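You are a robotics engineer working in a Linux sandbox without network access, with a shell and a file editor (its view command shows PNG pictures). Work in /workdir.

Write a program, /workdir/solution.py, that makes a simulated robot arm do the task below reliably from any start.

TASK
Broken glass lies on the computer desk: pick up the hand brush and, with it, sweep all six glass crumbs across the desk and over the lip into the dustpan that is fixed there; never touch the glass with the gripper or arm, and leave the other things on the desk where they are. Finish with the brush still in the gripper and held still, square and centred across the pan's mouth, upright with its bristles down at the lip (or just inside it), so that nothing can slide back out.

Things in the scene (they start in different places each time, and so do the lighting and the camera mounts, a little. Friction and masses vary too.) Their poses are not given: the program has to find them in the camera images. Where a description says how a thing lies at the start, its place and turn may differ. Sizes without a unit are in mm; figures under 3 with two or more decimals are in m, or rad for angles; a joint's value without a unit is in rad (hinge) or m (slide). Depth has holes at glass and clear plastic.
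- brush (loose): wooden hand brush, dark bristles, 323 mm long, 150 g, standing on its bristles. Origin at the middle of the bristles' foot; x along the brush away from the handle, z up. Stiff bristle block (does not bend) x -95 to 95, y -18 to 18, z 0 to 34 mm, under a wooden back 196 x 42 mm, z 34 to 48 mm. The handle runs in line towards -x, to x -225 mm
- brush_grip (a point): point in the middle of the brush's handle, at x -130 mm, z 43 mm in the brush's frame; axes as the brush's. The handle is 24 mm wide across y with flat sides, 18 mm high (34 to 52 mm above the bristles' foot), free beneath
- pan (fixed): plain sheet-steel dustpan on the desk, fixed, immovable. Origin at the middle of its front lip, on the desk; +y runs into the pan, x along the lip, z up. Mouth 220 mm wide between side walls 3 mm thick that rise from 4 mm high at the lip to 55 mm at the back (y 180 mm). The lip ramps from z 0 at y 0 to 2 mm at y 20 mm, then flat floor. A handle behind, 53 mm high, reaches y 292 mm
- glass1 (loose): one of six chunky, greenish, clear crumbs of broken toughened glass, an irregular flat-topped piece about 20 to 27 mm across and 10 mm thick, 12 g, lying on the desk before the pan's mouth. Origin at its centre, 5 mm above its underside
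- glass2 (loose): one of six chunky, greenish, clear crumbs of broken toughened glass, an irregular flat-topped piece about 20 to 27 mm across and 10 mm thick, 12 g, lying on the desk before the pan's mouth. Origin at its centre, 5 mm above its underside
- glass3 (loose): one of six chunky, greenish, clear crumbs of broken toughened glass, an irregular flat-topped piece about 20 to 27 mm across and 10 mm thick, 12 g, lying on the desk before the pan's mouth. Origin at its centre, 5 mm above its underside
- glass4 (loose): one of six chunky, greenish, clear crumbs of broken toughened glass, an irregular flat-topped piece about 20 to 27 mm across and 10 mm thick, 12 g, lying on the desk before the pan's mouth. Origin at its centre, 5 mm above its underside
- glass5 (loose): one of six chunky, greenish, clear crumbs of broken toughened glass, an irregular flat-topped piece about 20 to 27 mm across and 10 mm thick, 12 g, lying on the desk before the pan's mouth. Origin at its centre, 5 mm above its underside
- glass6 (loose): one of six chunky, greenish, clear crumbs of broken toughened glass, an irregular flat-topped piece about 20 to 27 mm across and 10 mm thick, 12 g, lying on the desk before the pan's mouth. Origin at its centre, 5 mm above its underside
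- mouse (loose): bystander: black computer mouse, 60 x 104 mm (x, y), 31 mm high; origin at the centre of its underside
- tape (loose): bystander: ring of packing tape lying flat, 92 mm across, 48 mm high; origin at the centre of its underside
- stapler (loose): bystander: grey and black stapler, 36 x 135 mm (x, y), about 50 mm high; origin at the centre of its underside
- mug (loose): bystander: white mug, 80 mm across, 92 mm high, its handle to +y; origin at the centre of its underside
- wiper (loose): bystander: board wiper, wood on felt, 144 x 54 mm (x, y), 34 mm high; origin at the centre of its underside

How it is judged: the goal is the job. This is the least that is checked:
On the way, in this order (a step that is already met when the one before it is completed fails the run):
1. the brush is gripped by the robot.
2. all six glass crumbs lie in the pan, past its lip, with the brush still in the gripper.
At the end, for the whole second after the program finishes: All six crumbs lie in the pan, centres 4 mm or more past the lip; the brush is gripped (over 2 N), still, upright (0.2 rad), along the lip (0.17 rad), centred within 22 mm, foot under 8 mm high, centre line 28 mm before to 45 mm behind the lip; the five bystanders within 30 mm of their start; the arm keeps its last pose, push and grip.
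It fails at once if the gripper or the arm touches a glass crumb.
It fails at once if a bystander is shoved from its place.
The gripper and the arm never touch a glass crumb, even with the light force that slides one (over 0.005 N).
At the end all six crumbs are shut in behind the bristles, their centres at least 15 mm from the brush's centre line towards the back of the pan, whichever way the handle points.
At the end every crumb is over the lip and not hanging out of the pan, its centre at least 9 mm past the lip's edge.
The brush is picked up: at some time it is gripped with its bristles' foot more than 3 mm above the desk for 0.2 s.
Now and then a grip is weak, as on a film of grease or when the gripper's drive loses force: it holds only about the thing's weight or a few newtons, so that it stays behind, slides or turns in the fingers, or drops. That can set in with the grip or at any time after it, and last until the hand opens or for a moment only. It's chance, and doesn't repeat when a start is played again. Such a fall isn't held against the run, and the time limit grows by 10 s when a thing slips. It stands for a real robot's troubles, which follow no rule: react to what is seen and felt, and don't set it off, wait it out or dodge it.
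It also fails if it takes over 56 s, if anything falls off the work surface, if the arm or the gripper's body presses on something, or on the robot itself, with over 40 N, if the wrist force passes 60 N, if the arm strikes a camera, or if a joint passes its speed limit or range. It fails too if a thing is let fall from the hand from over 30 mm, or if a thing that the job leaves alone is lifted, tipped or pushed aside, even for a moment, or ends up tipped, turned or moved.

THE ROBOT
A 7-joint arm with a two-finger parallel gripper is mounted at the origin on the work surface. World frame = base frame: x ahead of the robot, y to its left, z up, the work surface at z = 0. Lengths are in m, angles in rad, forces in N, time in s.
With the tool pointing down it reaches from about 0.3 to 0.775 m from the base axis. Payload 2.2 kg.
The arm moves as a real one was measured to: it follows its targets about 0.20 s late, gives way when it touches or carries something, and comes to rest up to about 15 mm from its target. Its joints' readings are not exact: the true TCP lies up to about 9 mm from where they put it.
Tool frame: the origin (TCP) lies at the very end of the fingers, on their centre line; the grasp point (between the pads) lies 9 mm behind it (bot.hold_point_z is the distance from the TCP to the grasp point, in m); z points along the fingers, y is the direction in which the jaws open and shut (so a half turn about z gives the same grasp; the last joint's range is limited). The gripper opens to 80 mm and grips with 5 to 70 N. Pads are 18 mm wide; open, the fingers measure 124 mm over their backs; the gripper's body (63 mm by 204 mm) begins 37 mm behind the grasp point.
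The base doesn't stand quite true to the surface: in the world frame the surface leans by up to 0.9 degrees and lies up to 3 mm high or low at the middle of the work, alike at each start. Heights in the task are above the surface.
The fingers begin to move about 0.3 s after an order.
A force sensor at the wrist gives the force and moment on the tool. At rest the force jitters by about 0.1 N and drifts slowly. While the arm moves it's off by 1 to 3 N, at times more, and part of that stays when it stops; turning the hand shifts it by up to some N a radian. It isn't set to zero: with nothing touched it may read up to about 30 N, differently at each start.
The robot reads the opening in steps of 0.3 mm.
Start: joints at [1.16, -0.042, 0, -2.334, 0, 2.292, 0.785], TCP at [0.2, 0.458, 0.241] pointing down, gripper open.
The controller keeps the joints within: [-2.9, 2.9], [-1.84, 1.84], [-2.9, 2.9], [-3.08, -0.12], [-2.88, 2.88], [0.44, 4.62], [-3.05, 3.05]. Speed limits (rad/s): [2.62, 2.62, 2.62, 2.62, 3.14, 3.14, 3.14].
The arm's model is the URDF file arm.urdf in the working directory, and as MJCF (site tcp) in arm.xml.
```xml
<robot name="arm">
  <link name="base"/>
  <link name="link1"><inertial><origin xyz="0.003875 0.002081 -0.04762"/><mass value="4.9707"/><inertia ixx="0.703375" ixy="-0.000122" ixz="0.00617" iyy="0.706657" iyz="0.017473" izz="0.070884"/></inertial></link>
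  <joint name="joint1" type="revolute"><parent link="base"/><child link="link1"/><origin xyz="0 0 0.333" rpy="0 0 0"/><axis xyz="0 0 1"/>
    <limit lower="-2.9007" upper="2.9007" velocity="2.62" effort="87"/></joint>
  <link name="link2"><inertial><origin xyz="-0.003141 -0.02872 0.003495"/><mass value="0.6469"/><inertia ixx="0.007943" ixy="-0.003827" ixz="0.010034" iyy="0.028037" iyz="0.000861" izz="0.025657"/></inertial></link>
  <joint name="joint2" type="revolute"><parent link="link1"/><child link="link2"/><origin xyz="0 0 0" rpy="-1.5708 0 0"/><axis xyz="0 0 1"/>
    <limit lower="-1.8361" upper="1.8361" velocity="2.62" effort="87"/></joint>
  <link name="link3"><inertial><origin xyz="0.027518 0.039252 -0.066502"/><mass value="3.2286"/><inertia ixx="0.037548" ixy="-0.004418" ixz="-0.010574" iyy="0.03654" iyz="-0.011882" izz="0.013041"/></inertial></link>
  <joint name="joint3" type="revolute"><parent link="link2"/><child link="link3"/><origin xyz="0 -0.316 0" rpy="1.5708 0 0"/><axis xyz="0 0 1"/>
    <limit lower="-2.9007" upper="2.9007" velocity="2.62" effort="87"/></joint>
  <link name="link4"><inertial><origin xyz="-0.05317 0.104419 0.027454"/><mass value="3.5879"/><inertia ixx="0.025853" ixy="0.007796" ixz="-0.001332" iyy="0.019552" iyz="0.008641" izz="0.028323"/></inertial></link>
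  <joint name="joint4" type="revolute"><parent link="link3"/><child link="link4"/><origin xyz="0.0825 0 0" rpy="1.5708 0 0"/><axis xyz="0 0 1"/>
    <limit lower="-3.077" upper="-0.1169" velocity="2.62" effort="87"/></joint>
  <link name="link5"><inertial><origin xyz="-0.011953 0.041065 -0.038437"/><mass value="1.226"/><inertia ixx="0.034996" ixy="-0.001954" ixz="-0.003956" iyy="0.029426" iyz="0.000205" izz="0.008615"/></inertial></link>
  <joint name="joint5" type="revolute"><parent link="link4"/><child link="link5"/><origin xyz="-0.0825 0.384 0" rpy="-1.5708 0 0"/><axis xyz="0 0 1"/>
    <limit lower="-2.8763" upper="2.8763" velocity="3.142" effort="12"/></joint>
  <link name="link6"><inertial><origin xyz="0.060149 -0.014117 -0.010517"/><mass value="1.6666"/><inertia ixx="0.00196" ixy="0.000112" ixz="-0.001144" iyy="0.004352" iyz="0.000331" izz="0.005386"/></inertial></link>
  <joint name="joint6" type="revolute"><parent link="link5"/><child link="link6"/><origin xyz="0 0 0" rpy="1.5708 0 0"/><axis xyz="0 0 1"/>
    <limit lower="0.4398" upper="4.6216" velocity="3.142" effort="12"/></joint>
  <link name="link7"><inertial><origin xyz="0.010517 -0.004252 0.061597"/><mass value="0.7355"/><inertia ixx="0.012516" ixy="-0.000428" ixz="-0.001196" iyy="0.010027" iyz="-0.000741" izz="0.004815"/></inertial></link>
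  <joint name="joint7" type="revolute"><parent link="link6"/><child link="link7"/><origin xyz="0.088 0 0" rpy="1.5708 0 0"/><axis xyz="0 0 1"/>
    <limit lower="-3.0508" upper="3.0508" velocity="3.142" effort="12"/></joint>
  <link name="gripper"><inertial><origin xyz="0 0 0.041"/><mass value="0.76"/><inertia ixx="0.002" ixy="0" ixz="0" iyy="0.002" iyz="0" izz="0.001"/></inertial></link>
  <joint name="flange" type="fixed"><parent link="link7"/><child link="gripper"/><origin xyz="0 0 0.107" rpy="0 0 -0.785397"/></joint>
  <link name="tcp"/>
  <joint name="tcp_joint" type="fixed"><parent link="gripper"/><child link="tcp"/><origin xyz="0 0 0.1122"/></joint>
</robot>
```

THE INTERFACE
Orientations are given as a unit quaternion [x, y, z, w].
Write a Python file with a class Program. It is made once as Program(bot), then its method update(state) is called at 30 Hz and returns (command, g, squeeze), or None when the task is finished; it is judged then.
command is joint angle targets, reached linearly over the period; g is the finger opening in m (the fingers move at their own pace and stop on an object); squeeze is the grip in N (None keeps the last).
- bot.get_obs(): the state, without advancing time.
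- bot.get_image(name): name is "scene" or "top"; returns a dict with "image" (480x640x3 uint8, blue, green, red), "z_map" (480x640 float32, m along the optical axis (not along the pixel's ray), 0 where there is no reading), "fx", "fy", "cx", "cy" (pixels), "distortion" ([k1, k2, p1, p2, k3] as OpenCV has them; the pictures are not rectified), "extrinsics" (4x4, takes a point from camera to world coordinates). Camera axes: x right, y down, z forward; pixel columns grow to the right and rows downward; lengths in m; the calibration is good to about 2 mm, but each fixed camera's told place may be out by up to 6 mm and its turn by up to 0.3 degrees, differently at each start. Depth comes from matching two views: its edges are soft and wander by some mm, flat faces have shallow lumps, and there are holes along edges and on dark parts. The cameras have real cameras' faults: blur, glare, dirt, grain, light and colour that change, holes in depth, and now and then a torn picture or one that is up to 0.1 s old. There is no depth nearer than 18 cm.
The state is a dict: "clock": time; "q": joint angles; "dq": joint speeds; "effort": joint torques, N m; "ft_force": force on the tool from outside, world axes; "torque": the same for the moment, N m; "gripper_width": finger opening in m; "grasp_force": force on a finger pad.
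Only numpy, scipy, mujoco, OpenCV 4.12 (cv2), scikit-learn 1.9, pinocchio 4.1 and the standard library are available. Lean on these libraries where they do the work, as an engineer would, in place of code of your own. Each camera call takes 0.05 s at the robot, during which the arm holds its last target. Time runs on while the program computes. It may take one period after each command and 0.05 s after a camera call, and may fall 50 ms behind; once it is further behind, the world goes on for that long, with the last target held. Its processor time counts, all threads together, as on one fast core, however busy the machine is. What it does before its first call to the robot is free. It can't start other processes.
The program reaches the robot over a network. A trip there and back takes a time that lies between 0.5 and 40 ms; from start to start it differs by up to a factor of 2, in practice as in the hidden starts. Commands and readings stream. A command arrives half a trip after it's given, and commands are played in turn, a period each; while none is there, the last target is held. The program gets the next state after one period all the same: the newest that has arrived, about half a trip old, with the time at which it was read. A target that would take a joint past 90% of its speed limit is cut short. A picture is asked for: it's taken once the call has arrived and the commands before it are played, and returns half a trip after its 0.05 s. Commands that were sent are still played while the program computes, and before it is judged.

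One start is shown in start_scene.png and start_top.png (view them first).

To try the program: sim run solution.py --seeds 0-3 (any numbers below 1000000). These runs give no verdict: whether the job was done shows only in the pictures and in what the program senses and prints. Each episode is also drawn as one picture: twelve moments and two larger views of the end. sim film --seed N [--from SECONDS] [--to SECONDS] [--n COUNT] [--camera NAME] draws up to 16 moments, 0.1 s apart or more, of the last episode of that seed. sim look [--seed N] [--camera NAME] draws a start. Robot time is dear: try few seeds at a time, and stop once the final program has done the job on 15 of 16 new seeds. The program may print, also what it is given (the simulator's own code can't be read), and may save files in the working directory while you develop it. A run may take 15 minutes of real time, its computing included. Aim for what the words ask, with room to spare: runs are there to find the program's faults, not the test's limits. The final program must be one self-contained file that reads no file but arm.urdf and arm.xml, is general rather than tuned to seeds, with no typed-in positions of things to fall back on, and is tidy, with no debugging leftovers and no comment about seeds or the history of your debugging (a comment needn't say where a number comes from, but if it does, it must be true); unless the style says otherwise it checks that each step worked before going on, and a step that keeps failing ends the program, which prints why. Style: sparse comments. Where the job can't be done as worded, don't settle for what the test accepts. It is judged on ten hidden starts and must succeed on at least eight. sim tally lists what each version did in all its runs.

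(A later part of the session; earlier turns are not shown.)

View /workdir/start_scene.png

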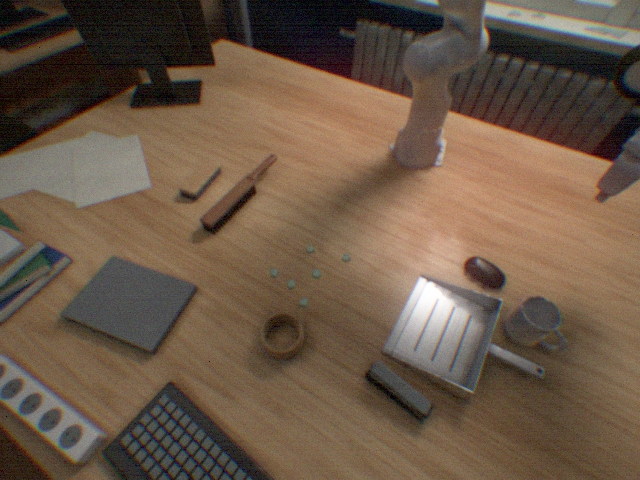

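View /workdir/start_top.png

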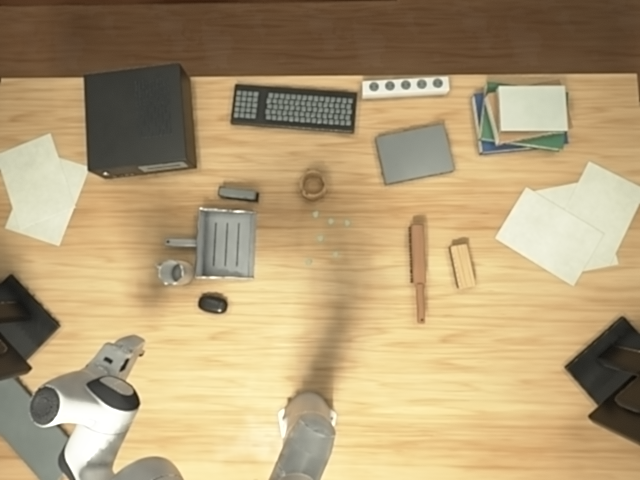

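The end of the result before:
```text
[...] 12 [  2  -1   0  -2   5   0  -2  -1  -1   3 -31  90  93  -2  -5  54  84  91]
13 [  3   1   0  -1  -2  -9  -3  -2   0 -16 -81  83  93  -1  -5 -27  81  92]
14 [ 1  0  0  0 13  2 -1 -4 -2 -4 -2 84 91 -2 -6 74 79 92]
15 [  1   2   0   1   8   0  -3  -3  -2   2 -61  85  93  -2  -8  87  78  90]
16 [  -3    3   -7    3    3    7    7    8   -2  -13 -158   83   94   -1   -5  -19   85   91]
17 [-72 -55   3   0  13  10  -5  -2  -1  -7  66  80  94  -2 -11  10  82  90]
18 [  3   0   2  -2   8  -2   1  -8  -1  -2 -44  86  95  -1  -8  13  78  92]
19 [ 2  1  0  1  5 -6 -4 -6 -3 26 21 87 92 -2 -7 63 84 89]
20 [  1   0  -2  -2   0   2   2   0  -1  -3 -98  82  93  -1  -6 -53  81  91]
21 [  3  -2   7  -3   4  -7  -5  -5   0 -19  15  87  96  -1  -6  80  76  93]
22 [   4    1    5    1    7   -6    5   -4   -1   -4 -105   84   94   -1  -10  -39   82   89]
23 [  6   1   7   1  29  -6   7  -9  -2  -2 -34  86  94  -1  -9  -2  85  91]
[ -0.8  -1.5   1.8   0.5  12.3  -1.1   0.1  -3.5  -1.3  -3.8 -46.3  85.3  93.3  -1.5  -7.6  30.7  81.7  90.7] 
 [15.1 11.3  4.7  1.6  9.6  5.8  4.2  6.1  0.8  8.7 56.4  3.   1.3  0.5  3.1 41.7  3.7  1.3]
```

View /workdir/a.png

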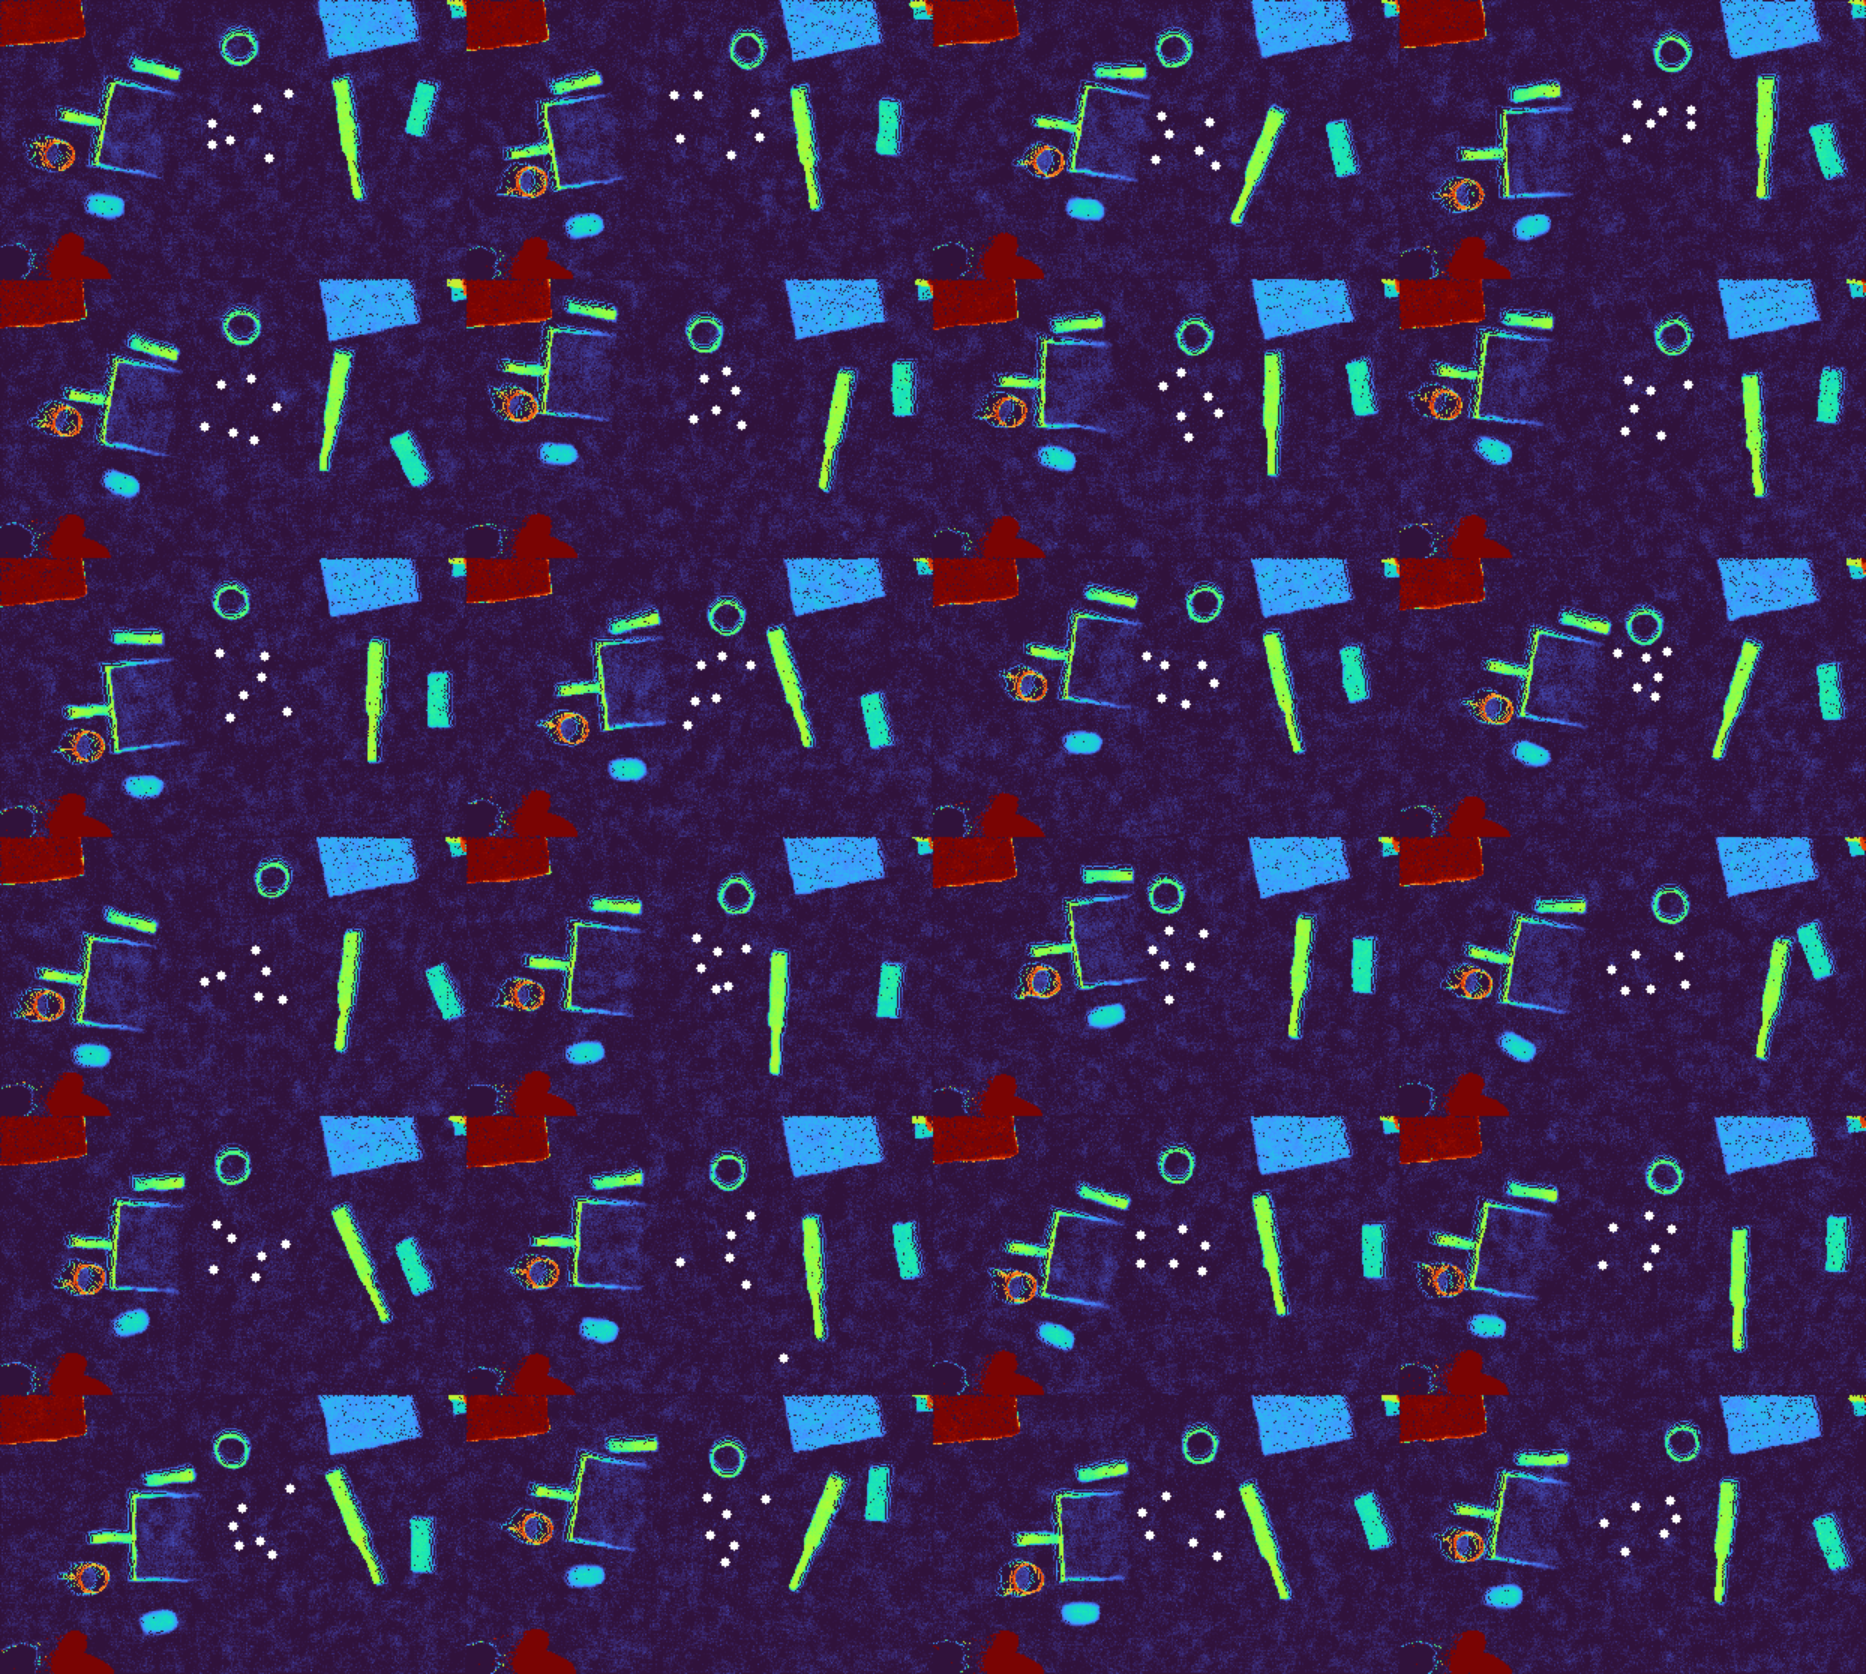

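```bash
cd /workdir; cat > p2.py <<'E'


class Kinematics:
    def __init__(self):
        self.model = mujoco.MjModel.from_xml_path("arm.xml")
        self.data = mujoco.MjData(self.model)
        self.site = self.model.site("tcp").id

    def forward(self, q):
        self.data.qpos[:] = q
        mujoco.mj_kinematics(self.model, self.data)
        T = np.eye(4)
        T[:3, :3] = self.data.site_xmat[self.site].reshape(3, 3)
        T[:3, 3] = self.data.site_xpos[self.site]
        return T

    def jacobian(self, q):
        self.forward(q)
        mujoco.mj_comPos(self.model, self.data)
        J = np.zeros((6, 7))
        mujoco.mj_jacSite(self.model, self.data, J[:3], J[3:], self.site)
        return J

    def inverse(self, goal, q):
        low, high = self.model.jnt_range.T
        for _ in range(3):
            T, J = self.forward(q), self.jacobian(q)
            turn = cv2.Rodrigues(goal[:3, :3] @ T[:3, :3].T)[0].ravel()
            relax = -0.02 * q * [0, 0, 1, 0, 1, 0, 0]
            error = np.r_[goal[:3, 3] - T[:3, 3], turn] - J @ relax
            q = q + relax + J.T @ np.linalg.solve(J @ J.T + 1e-5 * np.eye(6), error)
            q = np.clip(q, low + 0.06, high - 0.06)
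        return q
E
cat p1.py p2.py > ex.py; cat >> ex.py <<'E'
import pickle
class Program:
    def __init__(s,bot):
        s.k=Kinematics();s.bot=bot;s.g=s.run();s.log=[];s.w=.08;s.tag=0;s.bias=np.zeros(7)
    def update(s,st):
        s.st=st
        try: next(s.g)
        except StopIteration:
            pickle.dump((s.log,s.D),open('ex.pkl','wb'));return None
        s.log.append((s.tag,st,s.q+s.bias,s.q))
        return s.q+s.bias,s.w,60
    def mv(s,T,d,wait=.8):
        s.tag+=1
        A=s.T;r=Rotation.from_matrix(T[:3,:3]@A[:3,:3].T).as_rotvec();n=int(d*30)
        for i in range(n+int(wait*30)):
            u=min(1,(i+1)/n);u=u*u*(3-2*u);M=np.eye(4);M[:3,:3]=Rotation.from_rotvec(r*u).as_matrix()@A[:3,:3];M[:3,3]=A[:3,3]*(1-u)+T[:3,3]*u
            s.q=s.k.inverse(s.D@M,s.q);yield
        s.T=T
    def settle(s,n):
        s.tag+=1
        for i in range(n):
            s.bias=s.bias+(s.q-s.st['q'])*2/30;yield
    def run(s):
        s.q=s.st['q']
        C=[Camera(s.bot,n) for n in('top','scene')];pl=[]
        for c in C:
            c.look();a=c.desk_plane();pl.append(a);c.place(inv(pose(0,0,a[2],0,-a[0],a[1]))@c.T)
        a=np.mean(pl,0);s.D=pose(0,0,a[2],0,-a[0],a[1]);s.T=inv(s.D)@s.k.forward(s.q)
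        g=search(C[0].height_map(),BRUSH);b=np.mean([c.fit(BRUSH,g,[0,1,3],rounds=12)[0] for c in C],0)
        G=pose(-.125,0,.034,0,0,np.pi);B=pose(*b)
        def see(t):
            c=C[1];c.look();H=inv(s.D)@s.k.forward(s.st['q']);p=unpose(H@inv(G));r,sc=c.fit(BRUSH,p,[0,1,2,3,4],H)
            print(t,(p*1000).round(1),((r-p)*1000).round(1),sc)
        yield
        yield from s.mv(pose(z=.12)@B@G,2.5)
        yield from s.mv(pose(z=.04)@B@G,.7)
        yield from s.settle(45)
        yield from s.mv(B@G,.7)
        yield from s.settle(45);see('open')
        s.w=0
        yield from s.mv(B@G,.7);see('shut')
        yield from s.mv(pose(z=.025)@B@G,.7);see('up')
        yield from s.settle(30)
        yield from s.mv(pose(z=-.012)@B@G,3);see('down')
        yield from s.mv(pose(z=.03)@B@G,.7);see('up')
        yield from s.mv(pose(-.05,.35,z=.03)@B@G,3);see('over')
        yield from s.mv(pose(z=.03)@B@G,1.5);see('back')
        yield from s.mv(pose(z=-.004)@B@G,1.5);see('down')
        yield from s.mv(pose(-.02,.33,z=-.004)@B@G,3);see('swept')
E
sim run ex.py --seeds 3
cat > pl.py <<'E'
import numpy as np,cv2
def plot(t,panels,fn='a.png',marks=()):
    W,H=1800,190;out=[]
    for name,Y in panels:
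        Y=np.array(Y,float).reshape(len(t),-1);im=np.full((H,W,3),255,'u1');lo,hi=np.nanmin(Y),np.nanmax(Y)+1e-9
        X=lambda a:60+(a-t[0])/(t[-1]-t[0])*(W-70);V=lambda a:H-15-(a-lo)/(hi-lo)*(H-25)
        st=10**np.floor(np.log10((hi-lo)/3));st*=1 if (hi-lo)/st<8 else 2 if (hi-lo)/st<16 else 5
        for v in np.arange(np.ceil(lo/st),hi/st)*st: cv2.line(im,(60,int(V(v))),(W,int(V(v))),(215,)*3);cv2.putText(im,'%.3g'%v,(5,int(V(v))+4),0,.4,(0,0,0))
        for v in range(int(t[0])+1,int(t[-1])+1): cv2.putText(im,str(v),(int(X(v)),H-2),0,.4,(0,0,0))
        for m in marks: cv2.line(im,(int(X(m)),0),(int(X(m)),H),(170,)*3)
        for j in range(Y.shape[1]): cv2.polylines(im,[np.c_[X(t),V(Y[:,j])].astype('i4')],False,[(0,0,255),(0,160,0),(255,0,0),(0,0,0),(200,0,200),(0,180,220),(200,200,0)][j],1,16)
        cv2.putText(im,name,(70,15),0,.5,(0,0,0));out.append(im)
    cv2.imwrite(fn,np.vstack(out))
E
cat > t4.py <<'E'
from ex import *;from pl import plot
L,D=pickle.load(open('ex.pkl','rb'));k=Kinematics();G=pose(-.125,0,.034,0,0,np.pi)
t=np.array([l[1]['clock'] for l in L]);f=lambda q:unpose(inv(D)@k.forward(q)@inv(G))*1000
M=np.array([f(l[1]['q']) for l in L]);qc=np.array([l[2] for l in L]);qd=np.array([np.interp(t-.2,t,c) for c in qc.T]).T
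C=np.array([f(q) for q in qd]);S=lambda n:np.array([l[1][n] for l in L])
plot(t,[('z',np.c_[M[:,2],C[:,2]].clip(-20,50)),('epos',(M-C)[:,:3].clip(-20,20)),('erot',(M-C)[:,3:].clip(-50,50)),('eq',((S('q')-qd)*1000).clip(-30,30)),('F',S('ft_force')),('T',S('torque')),('g',np.c_[S('grasp_force'),S('gripper_width')*1000])],marks=t[1:][np.diff([l[0] for l in L])>0])
E
python t4.py
```

View /workdir/a.png

```text
seed 3: ran (35.08 s, 0.16 s of it while the program computed)
  peaks (forces smoothed over 0.04 s; joint_speed as a share of its limit): {'wrist_N': 2.13, 'joint_speed': 0.42}
  printed:
    open [ 617.5 -349.1   -0.8  -26.7   -1.3   -0.7] [-2.5  3.3 -0.6 -1.7 -1.4  0. ] 0.9461778471138845
    shut [ 617.4 -349.3   -0.8  -26.7   -1.    -1.1] [ -3.    4.2  -0.8 -16.7  -2.    0. ] 0.9458804523424879
    up [ 622.1 -352.9   19.1  -26.1  -11.5   -8.9] [ -1.4   3.2  -2.5 -12.1  -0.7   0. ] 0.9241945672773215
    down [ 608.5 -342.6   -1.2  -26.3   14.4    9.9] [ -2.5   4.    0.9 -13.4 -17.3   0. ] 0.9443155452436195
    up [ 6.155e+02 -3.476e+02  3.230e+01 -2.650e+01  3.000e-01  4.000e-01] [-2.6  3.2 -1.5 -9.6 16.7  0. ] 0.9424242424242424
    over [ 5.601e+02  1.400e+00  2.570e+01 -2.220e+01  2.950e+01 -3.000e-01] [ -3.6  -1.   -0.8 -13.8   5.2   0. ] 0.9546420978029766
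    back [ 607.7 -345.1   36.2  -42.4    7.3  -11.4] [-2.   2.7 -1.9 -8.9  3.2  0. ] 0.9341538461538461
    down [ 606.1 -342.8    3.1  -44.6   21.8    8.5] [ -1.7   3.3  -1.5 -13.6  -1.1   0. ] 0.9310600444773907
    swept [595.1 -19.2  -2.  -29.   14.2   6.4] [ -4.1  -0.7   1.5 -22.5   1.4   0. ] 0.9688922610015175
seed 3 drawn, picture: /workdir/pics/film_25_3.png
1 run
```

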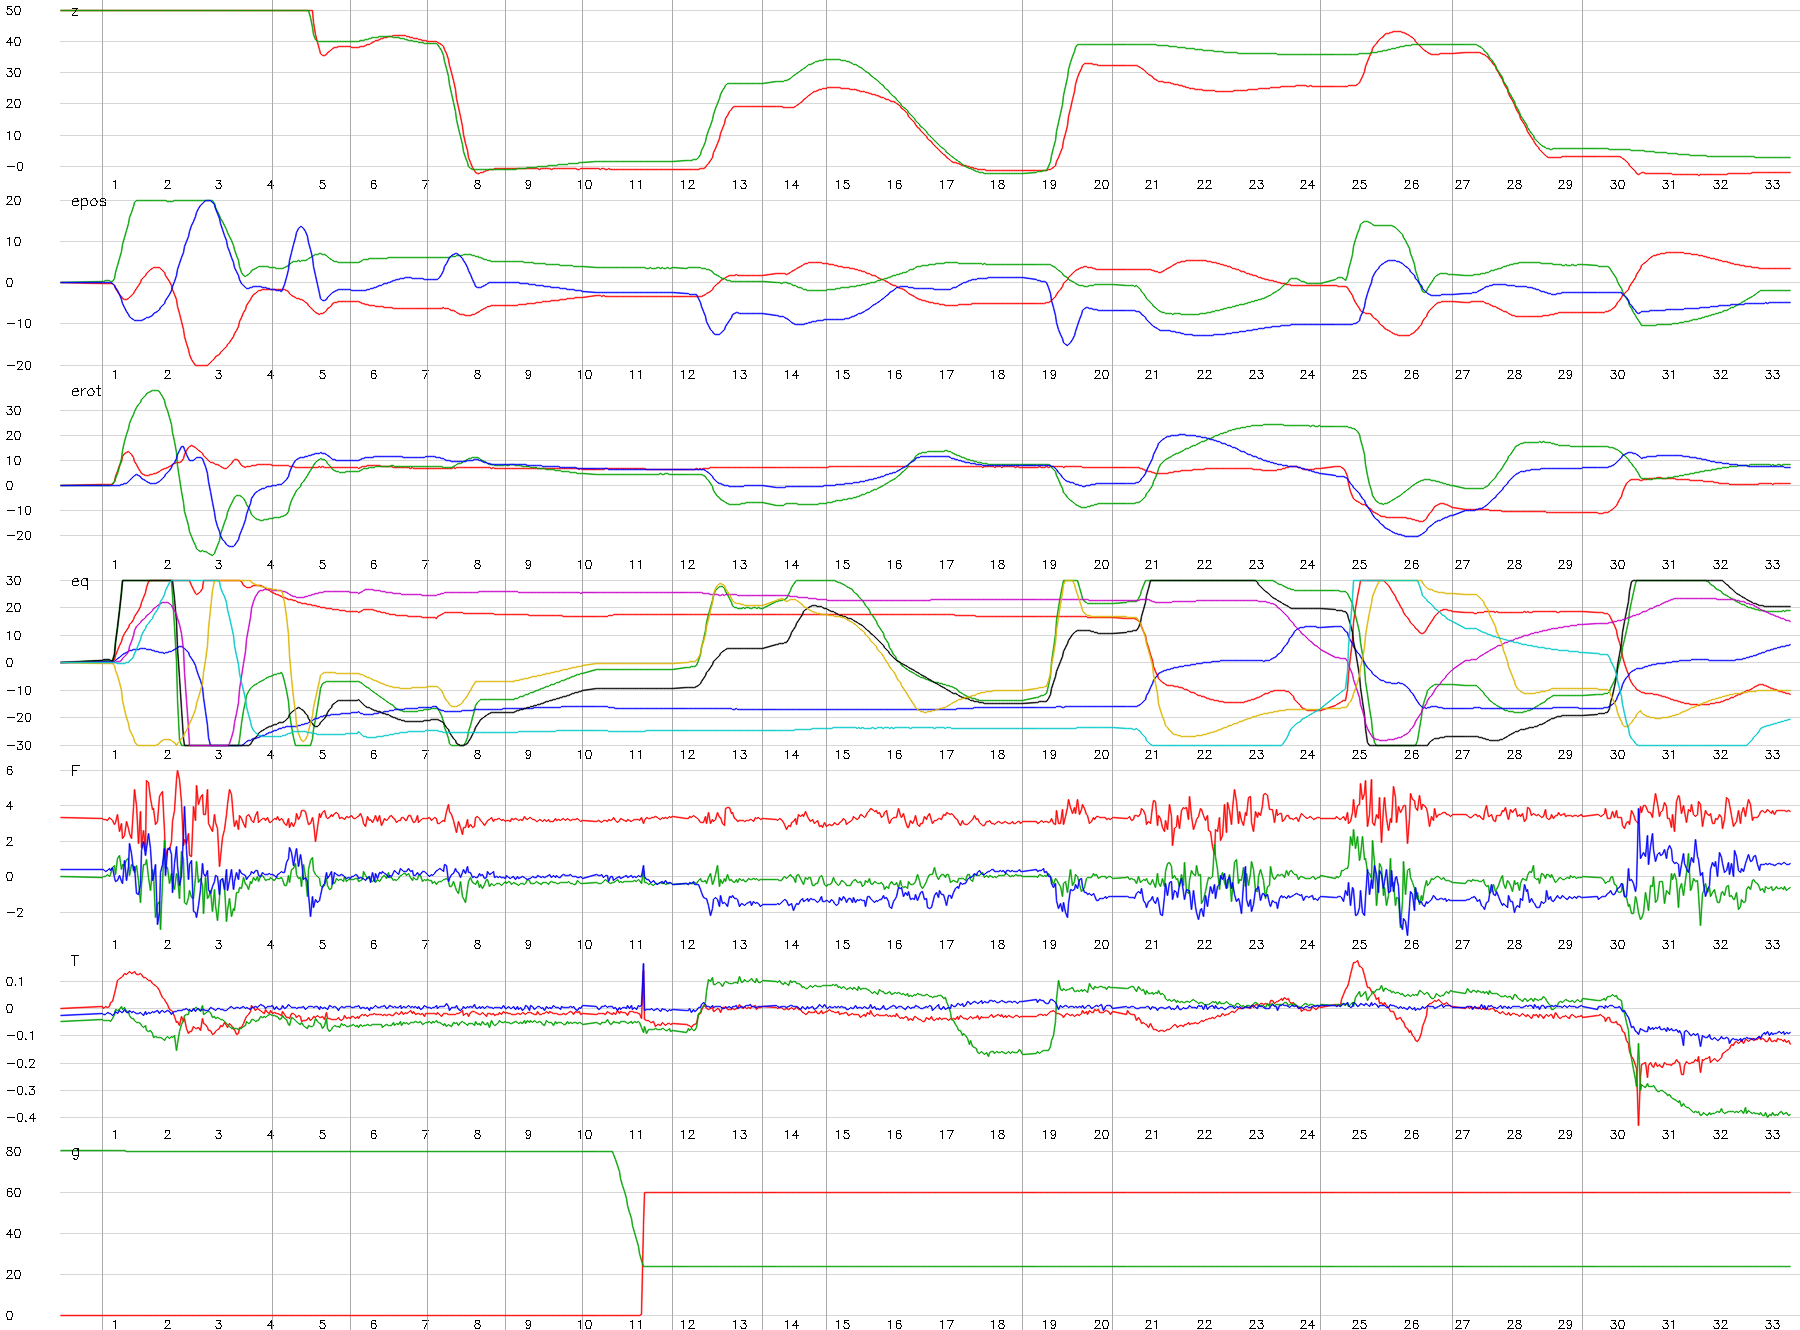

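```bash
cd /workdir; cat > t5.py <<'E'
from ex import *;from pl import plot
np.set_printoptions(precision=4,suppress=True,linewidth=170)
L,D=pickle.load(open('ex.pkl','rb'));k=Kinematics()
t=np.array([l[1]['clock'] for l in L]);qc=np.array([l[2] for l in L]);S=lambda n:np.array([l[1][n] for l in L])
print(np.diff(t)[:30])
q=S('q');dq=np.gradient(q,t,axis=0);ddq=np.gradient(dq,t,axis=0)
Mq=[];JW=[]
for a,b,c,tt in zip(q,dq,ddq,t):
    J=k.jacobian(a);mujoco.mj_forward(k.model,k.data);r=np.zeros(7);mujoco.mj_mulM(k.model,k.data,r,c);Mq.append(r);JW.append(J.T@[0,0,1.5,0,-.16,0]*(tt>12.3))
Mq=np.array(Mq);JW=np.array(JW)
P=[];ims=[]
for j in range(7):
    best=[]
    for d in(.033,.05,.067,.083,.1,.12):
        e=np.interp(t-d,t,qc[:,j])-q[:,j];m=(abs(dq[:,j])>.01)&(t<29.5)
        A=np.c_[dq[:,j],np.sign(dq[:,j]),Mq[:,j],JW[:,j]*(j in(1,3,5)),t*0+1]
        c=np.linalg.lstsq(A[m],e[m],rcond=None)[0];best.append((np.std(e[m]-A[m]@c),d,c))
    print(j,*min(best,key=lambda b:b[0]),np.array([b[0] for b in best]))
    e=np.interp(t-.05,t,qc[:,j])-q[:,j];c=best[1][2];r=e-c[0]*dq[:,j]-c[2]*Mq[:,j]
    P.append((str(j),np.c_[r*1000,(dq[:,j]*300).clip(-40,40)]))
plot(t,P)
E
python t5.py
```

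View /workdir/a.png

```text
[0.8167 0.0333 0.0333 0.0334 0.0333 0.0333 0.0334 0.0333 0.0333 0.0334 0.0333 0.0333 0.0334 0.0333 0.0333 0.0334 0.0333 0.0333 0.0334 0.0333 0.0333 0.0334 0.0333 0.0333
 0.0334 0.0333 0.0333 0.0334 0.0333 0.0333]
0 0.005126012109731888 0.12 [ 0.1088  0.0122  0.0029  0.     -0.0051] [0.0067 0.0062 0.0058 0.0055 0.0053 0.0051]
1 0.006998139678028767 0.12 [ 0.2017  0.016   0.0104  0.0028 -0.0061] [0.0143 0.0126 0.0109 0.0095 0.0082 0.007 ]
2 0.008529127416006728 0.12 [0.1144 0.0042 0.0037 0.     0.0085] [0.0098 0.0095 0.0092 0.0089 0.0087 0.0085]
3 0.0057808517638915 0.12 [ 0.1803  0.0177  0.0112  0.0023 -0.0013] [0.0109 0.0096 0.0084 0.0075 0.0065 0.0058]
4 0.00438655390168755 0.12 [0.1158 0.0261 0.0529 0.     0.0045] [0.006  0.0054 0.0049 0.0047 0.0045 0.0044]
5 0.006190822879796028 0.12 [ 0.1511  0.0186 -0.0419  0.0177 -0.0081] [0.0103 0.0093 0.0084 0.0076 0.0069 0.0062]
6 0.005528497323838928 0.083 [0.167  0.0222 0.2777 0.     0.003 ] [0.0056 0.0056 0.0055 0.0055 0.0056 0.0056]
```

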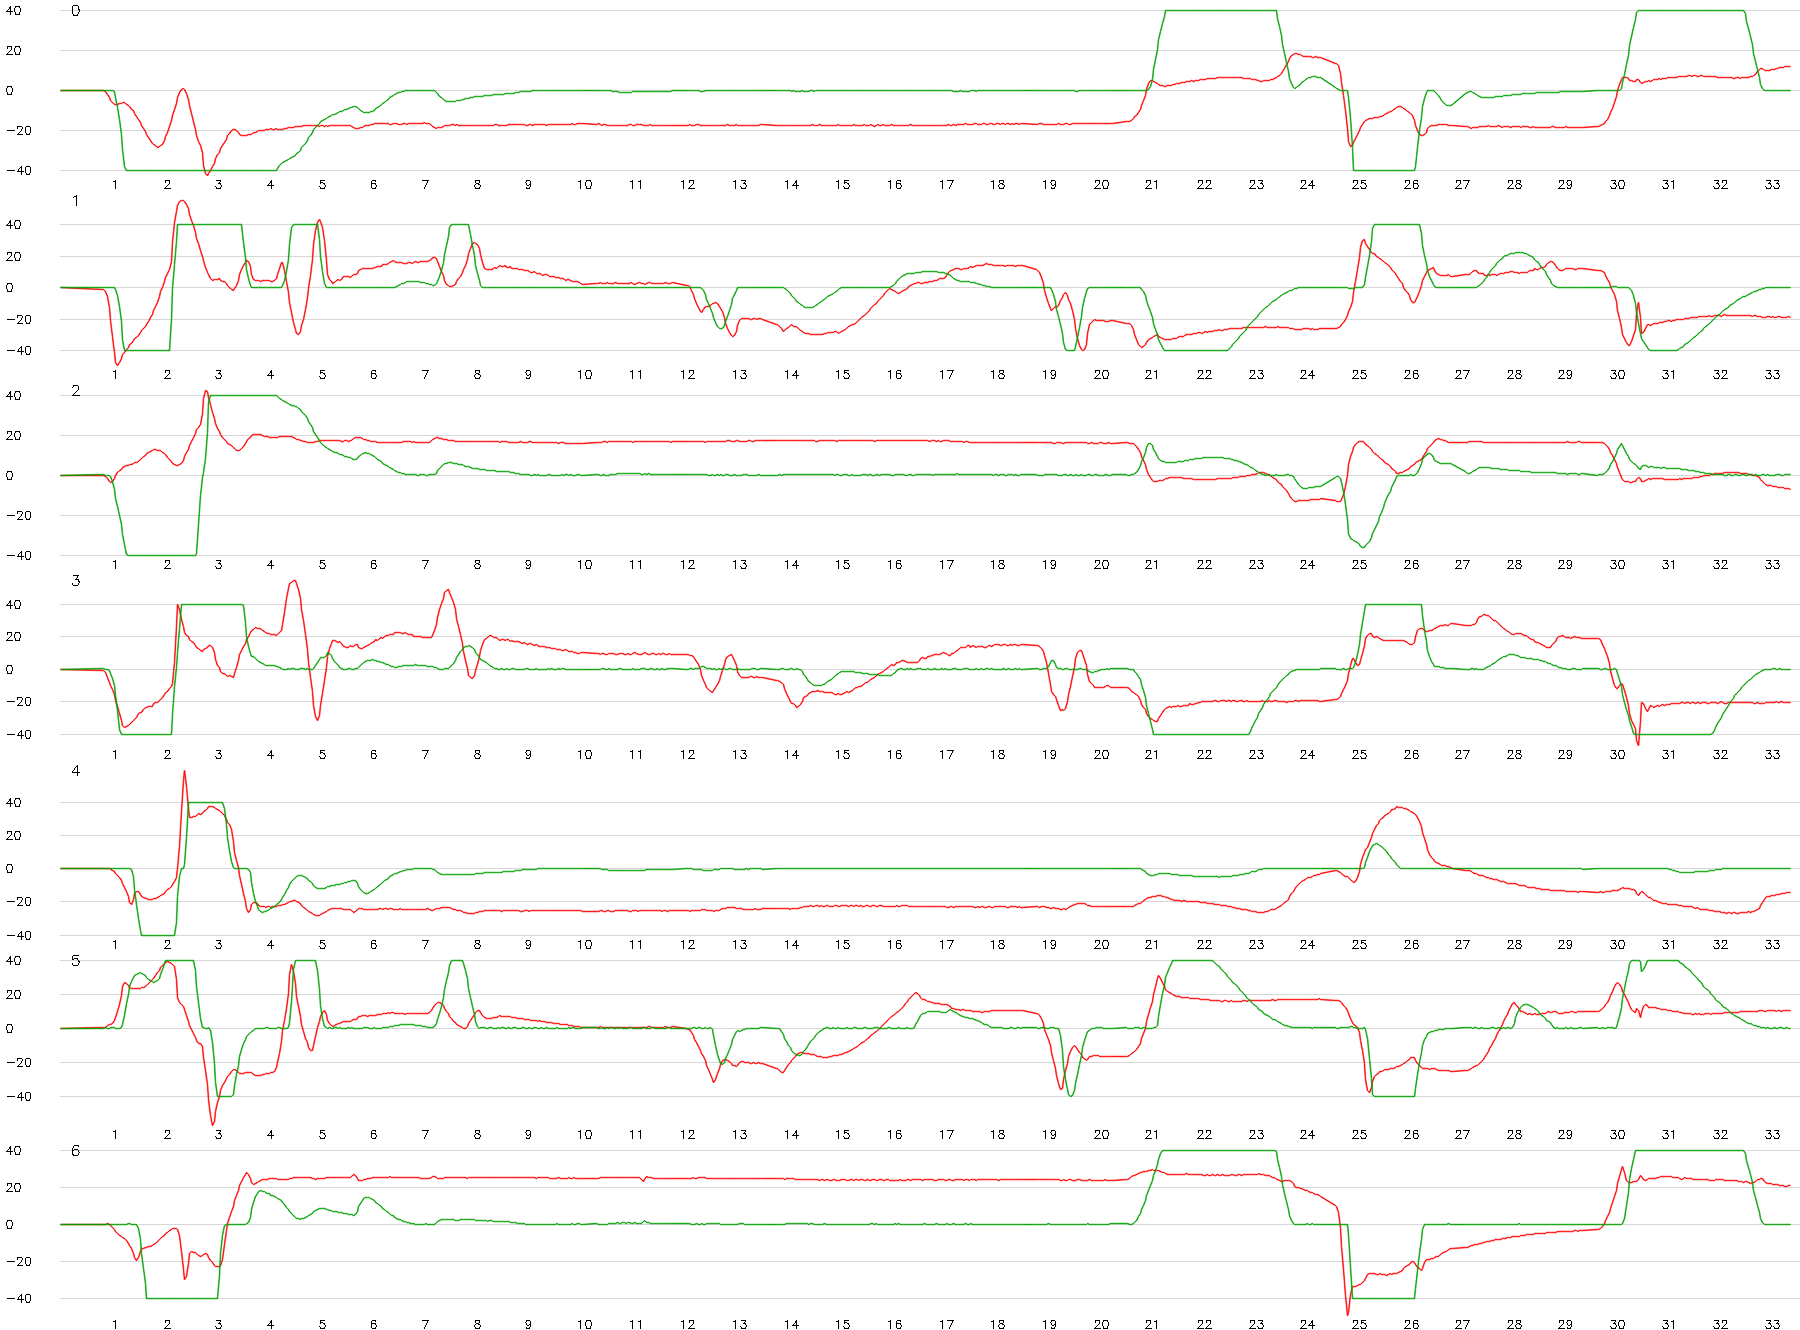

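```bash
cd /workdir; cat > t6.py <<'E'
from ex import *;from pl import plot
np.set_printoptions(precision=3,suppress=True,linewidth=170)
L,D=pickle.load(open('ex.pkl','rb'));L=L[1:];k=Kinematics()
t=np.array([l[1]['clock'] for l in L]);qc=np.array([l[2] for l in L]);S=lambda n:np.array([l[1][n] for l in L])
q=S('q');dq=np.gradient(q,t,axis=0);ddq=np.gradient(dq,t,axis=0);tau=S('effort')
G=[];R=[];Js=[]
for a,b,c in zip(q,dq,ddq):
    Js.append(k.jacobian(a));k.data.qvel[:]=0;mujoco.mj_forward(k.model,k.data);G.append(k.data.qfrc_bias.copy())
    k.data.qvel[:]=b;mujoco.mj_forward(k.model,k.data);r=np.zeros(7);mujoco.mj_mulM(k.model,k.data,r,c);R.append(r+k.data.qfrc_bias)
G=np.array(G);R=np.array(R);B=[]
for d in np.arange(0,.2,.0167):
    e=np.array([np.interp(t-d,t,c) for c in qc.T]).T-q;A=[]
    for J,a,b in zip(Js,e,dq):
        P=J[:3].T@J[:3];O=J[3:].T@J[3:]
        A.append(np.c_[np.diag(a),P@a,O@a,-np.diag(b),-P@b,-O@b,np.eye(7)])
    A=np.vstack(A);y=(tau-G).ravel();c=np.linalg.lstsq(A,y,rcond=None)[0];r=y-A@c;B.append((r.std(),d,c,r));print(round(d,3),r.std())
_,d,c,r=min(B,key=lambda b:b[0]);print(d,c[:9],c[9:18],c[18:],sep='\n')
plot(t,[(str(j),np.c_[(tau-R)[:,j],(dq[:,j]*5).clip(-.5,.5),r.reshape(-1,7)[:,j]]) for j in range(7)])
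JW=np.array([J.T@[0,0,1.5,0,-.16,0]*(tt>12.3) for J,tt in zip(Js,t)])
for j in range(7):
    m=(abs(dq[:,j])>.01)&(t<29.5);A=np.c_[np.sign(dq[:,j]),dq[:,j],t*0+1];print(j,np.linalg.lstsq(A[m],(tau-R-JW)[m,j],rcond=None)[0])
E
python t6.py
```

View /workdir/a.png

```text
0.0 0.3606729243243361
0.017 0.33158128411958054
0.033 0.29722413169807516
0.05 0.2615097380884921
0.067 0.22131820619420292
0.083 0.18432185602693638
0.1 0.15170753963624323
0.117 0.13763962920168996
0.134 0.14820853168994613
0.15 0.1757887018394691
0.167 0.2159192271204089
0.184 0.2515937154850565
0.1169
[ 50.67   44.043  42.134  20.798  36.629  32.027  14.697 304.517   2.096]
[ 7.016  8.944  5.094  5.532  4.4    3.083  2.109 27.684  0.73 ]
[-0.064  0.034 -0.071 -0.111  0.026 -0.073  0.016]
0 [ 0.79   0.068 -0.179]
1 [ 1.146 -0.457 -0.443]
2 [ 0.654 -0.194 -0.057]
3 [0.819 0.225 0.342]
4 [0.898 0.001 0.05 ]
5 [ 0.566  0.178 -0.083]
6 [0.388 0.003 0.009]
```

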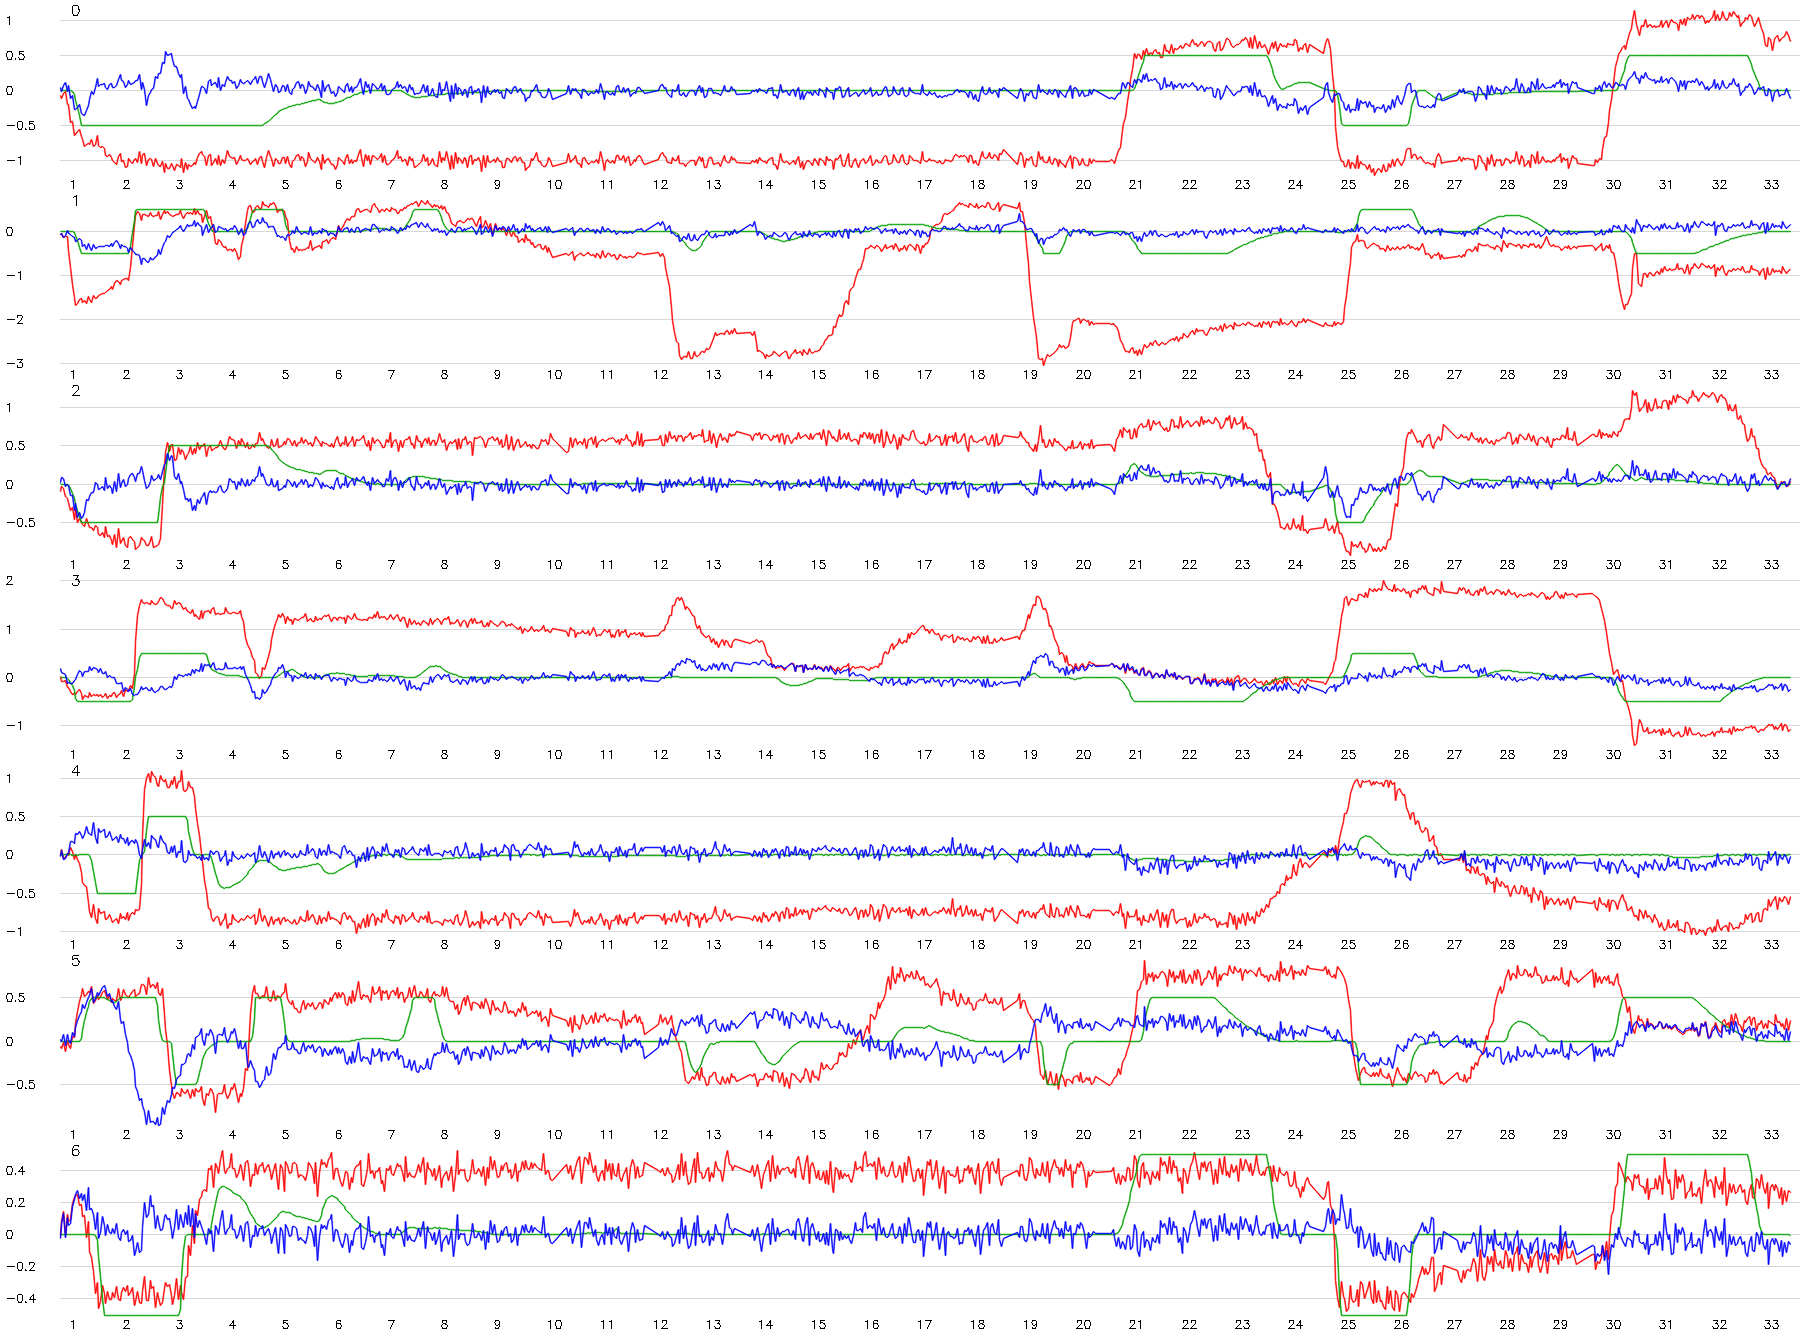

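```bash
cd /workdir; cat > t7.py <<'E'
exec(open('t6.py').read().split('B=[]')[0]+'B=[]')
Z=[k.forward(a)[:3,2] for a in q]
for off in(.05,.08,.1122,.15,.22):
 B=[]
 for d in np.arange(.05,.15,.0083):
  for tc in(0,.02,.04):
    f=qc.copy()
    for i in range(1,len(t)): f[i]=f[i-1]+(qc[i]-f[i-1])*(t[i]-t[i-1])/(tc+t[i]-t[i-1])
    e=np.array([np.interp(t-d,t,c) for c in f.T]).T-q;A=[]
    for J,a,b,z in zip(Js,e,S('dq'),Z):
        Jp=J[:3]+np.cross(J[3:].T,-off*z).T
        P=Jp.T@Jp;O=J[3:].T@J[3:]
        A.append(np.c_[np.diag(a),P@a,O@a,-np.diag(b),-P@b,-O@b,np.eye(7)])
    A=np.vstack(A);y=(tau-G).ravel();c=np.linalg.lstsq(A,y,rcond=None)[0];r=y-A@c;B.append((r.std(),d,tc,c))
 print(off,*min(B,key=lambda b:b[0]))
E
python t7.py
```

```text
0.05 0.09789199942660282 0.09150000000000001 0.04 [ 47.117  38.946  45.03   22.313  36.363  29.671  12.566 351.918   7.552   5.961   7.99    5.142   5.387   3.704   2.549   1.592  27.875   1.198  -0.124   0.098  -0.116
  -0.154   0.012  -0.081   0.032]
0.08 0.07601465765661601 0.12470000000000002 0 [ 44.629  34.061  47.437  23.899  36.02   27.334  11.177 379.631  11.152   6.08    7.747   5.868   5.796   3.907   2.617   1.469  33.208   1.58   -0.167   0.13   -0.149
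  -0.178   0.002  -0.085   0.041]
0.1122 0.06596722786606748 0.12470000000000002 0 [ 42.372  29.726  48.812  26.274  35.364  24.645   9.969 396.89   14.285   5.867   7.353   6.191   6.065   3.742   2.505   1.282  35.043   1.865  -0.209   0.139  -0.173
  -0.176  -0.012  -0.078   0.049]
0.15 0.08506027265189238 0.12470000000000002 0 [ 40.414  25.39   49.751  29.746  34.221  21.129   8.941 404.828  17.037   5.679   7.026   6.416   6.431   3.476   2.36    1.112  35.978   2.089  -0.252   0.128  -0.194
  -0.153  -0.033  -0.063   0.054]
0.22 0.16218962335627332 0.09980000000000001 0.02 [ 39.997  22.218  47.454  36.826  31.105  15.354   8.962 359.859  17.098   5.808   7.009   6.393   7.249   2.905   2.201   1.133  33.019   2.121  -0.285   0.006  -0.179
  -0.021  -0.078  -0.004   0.051]
```

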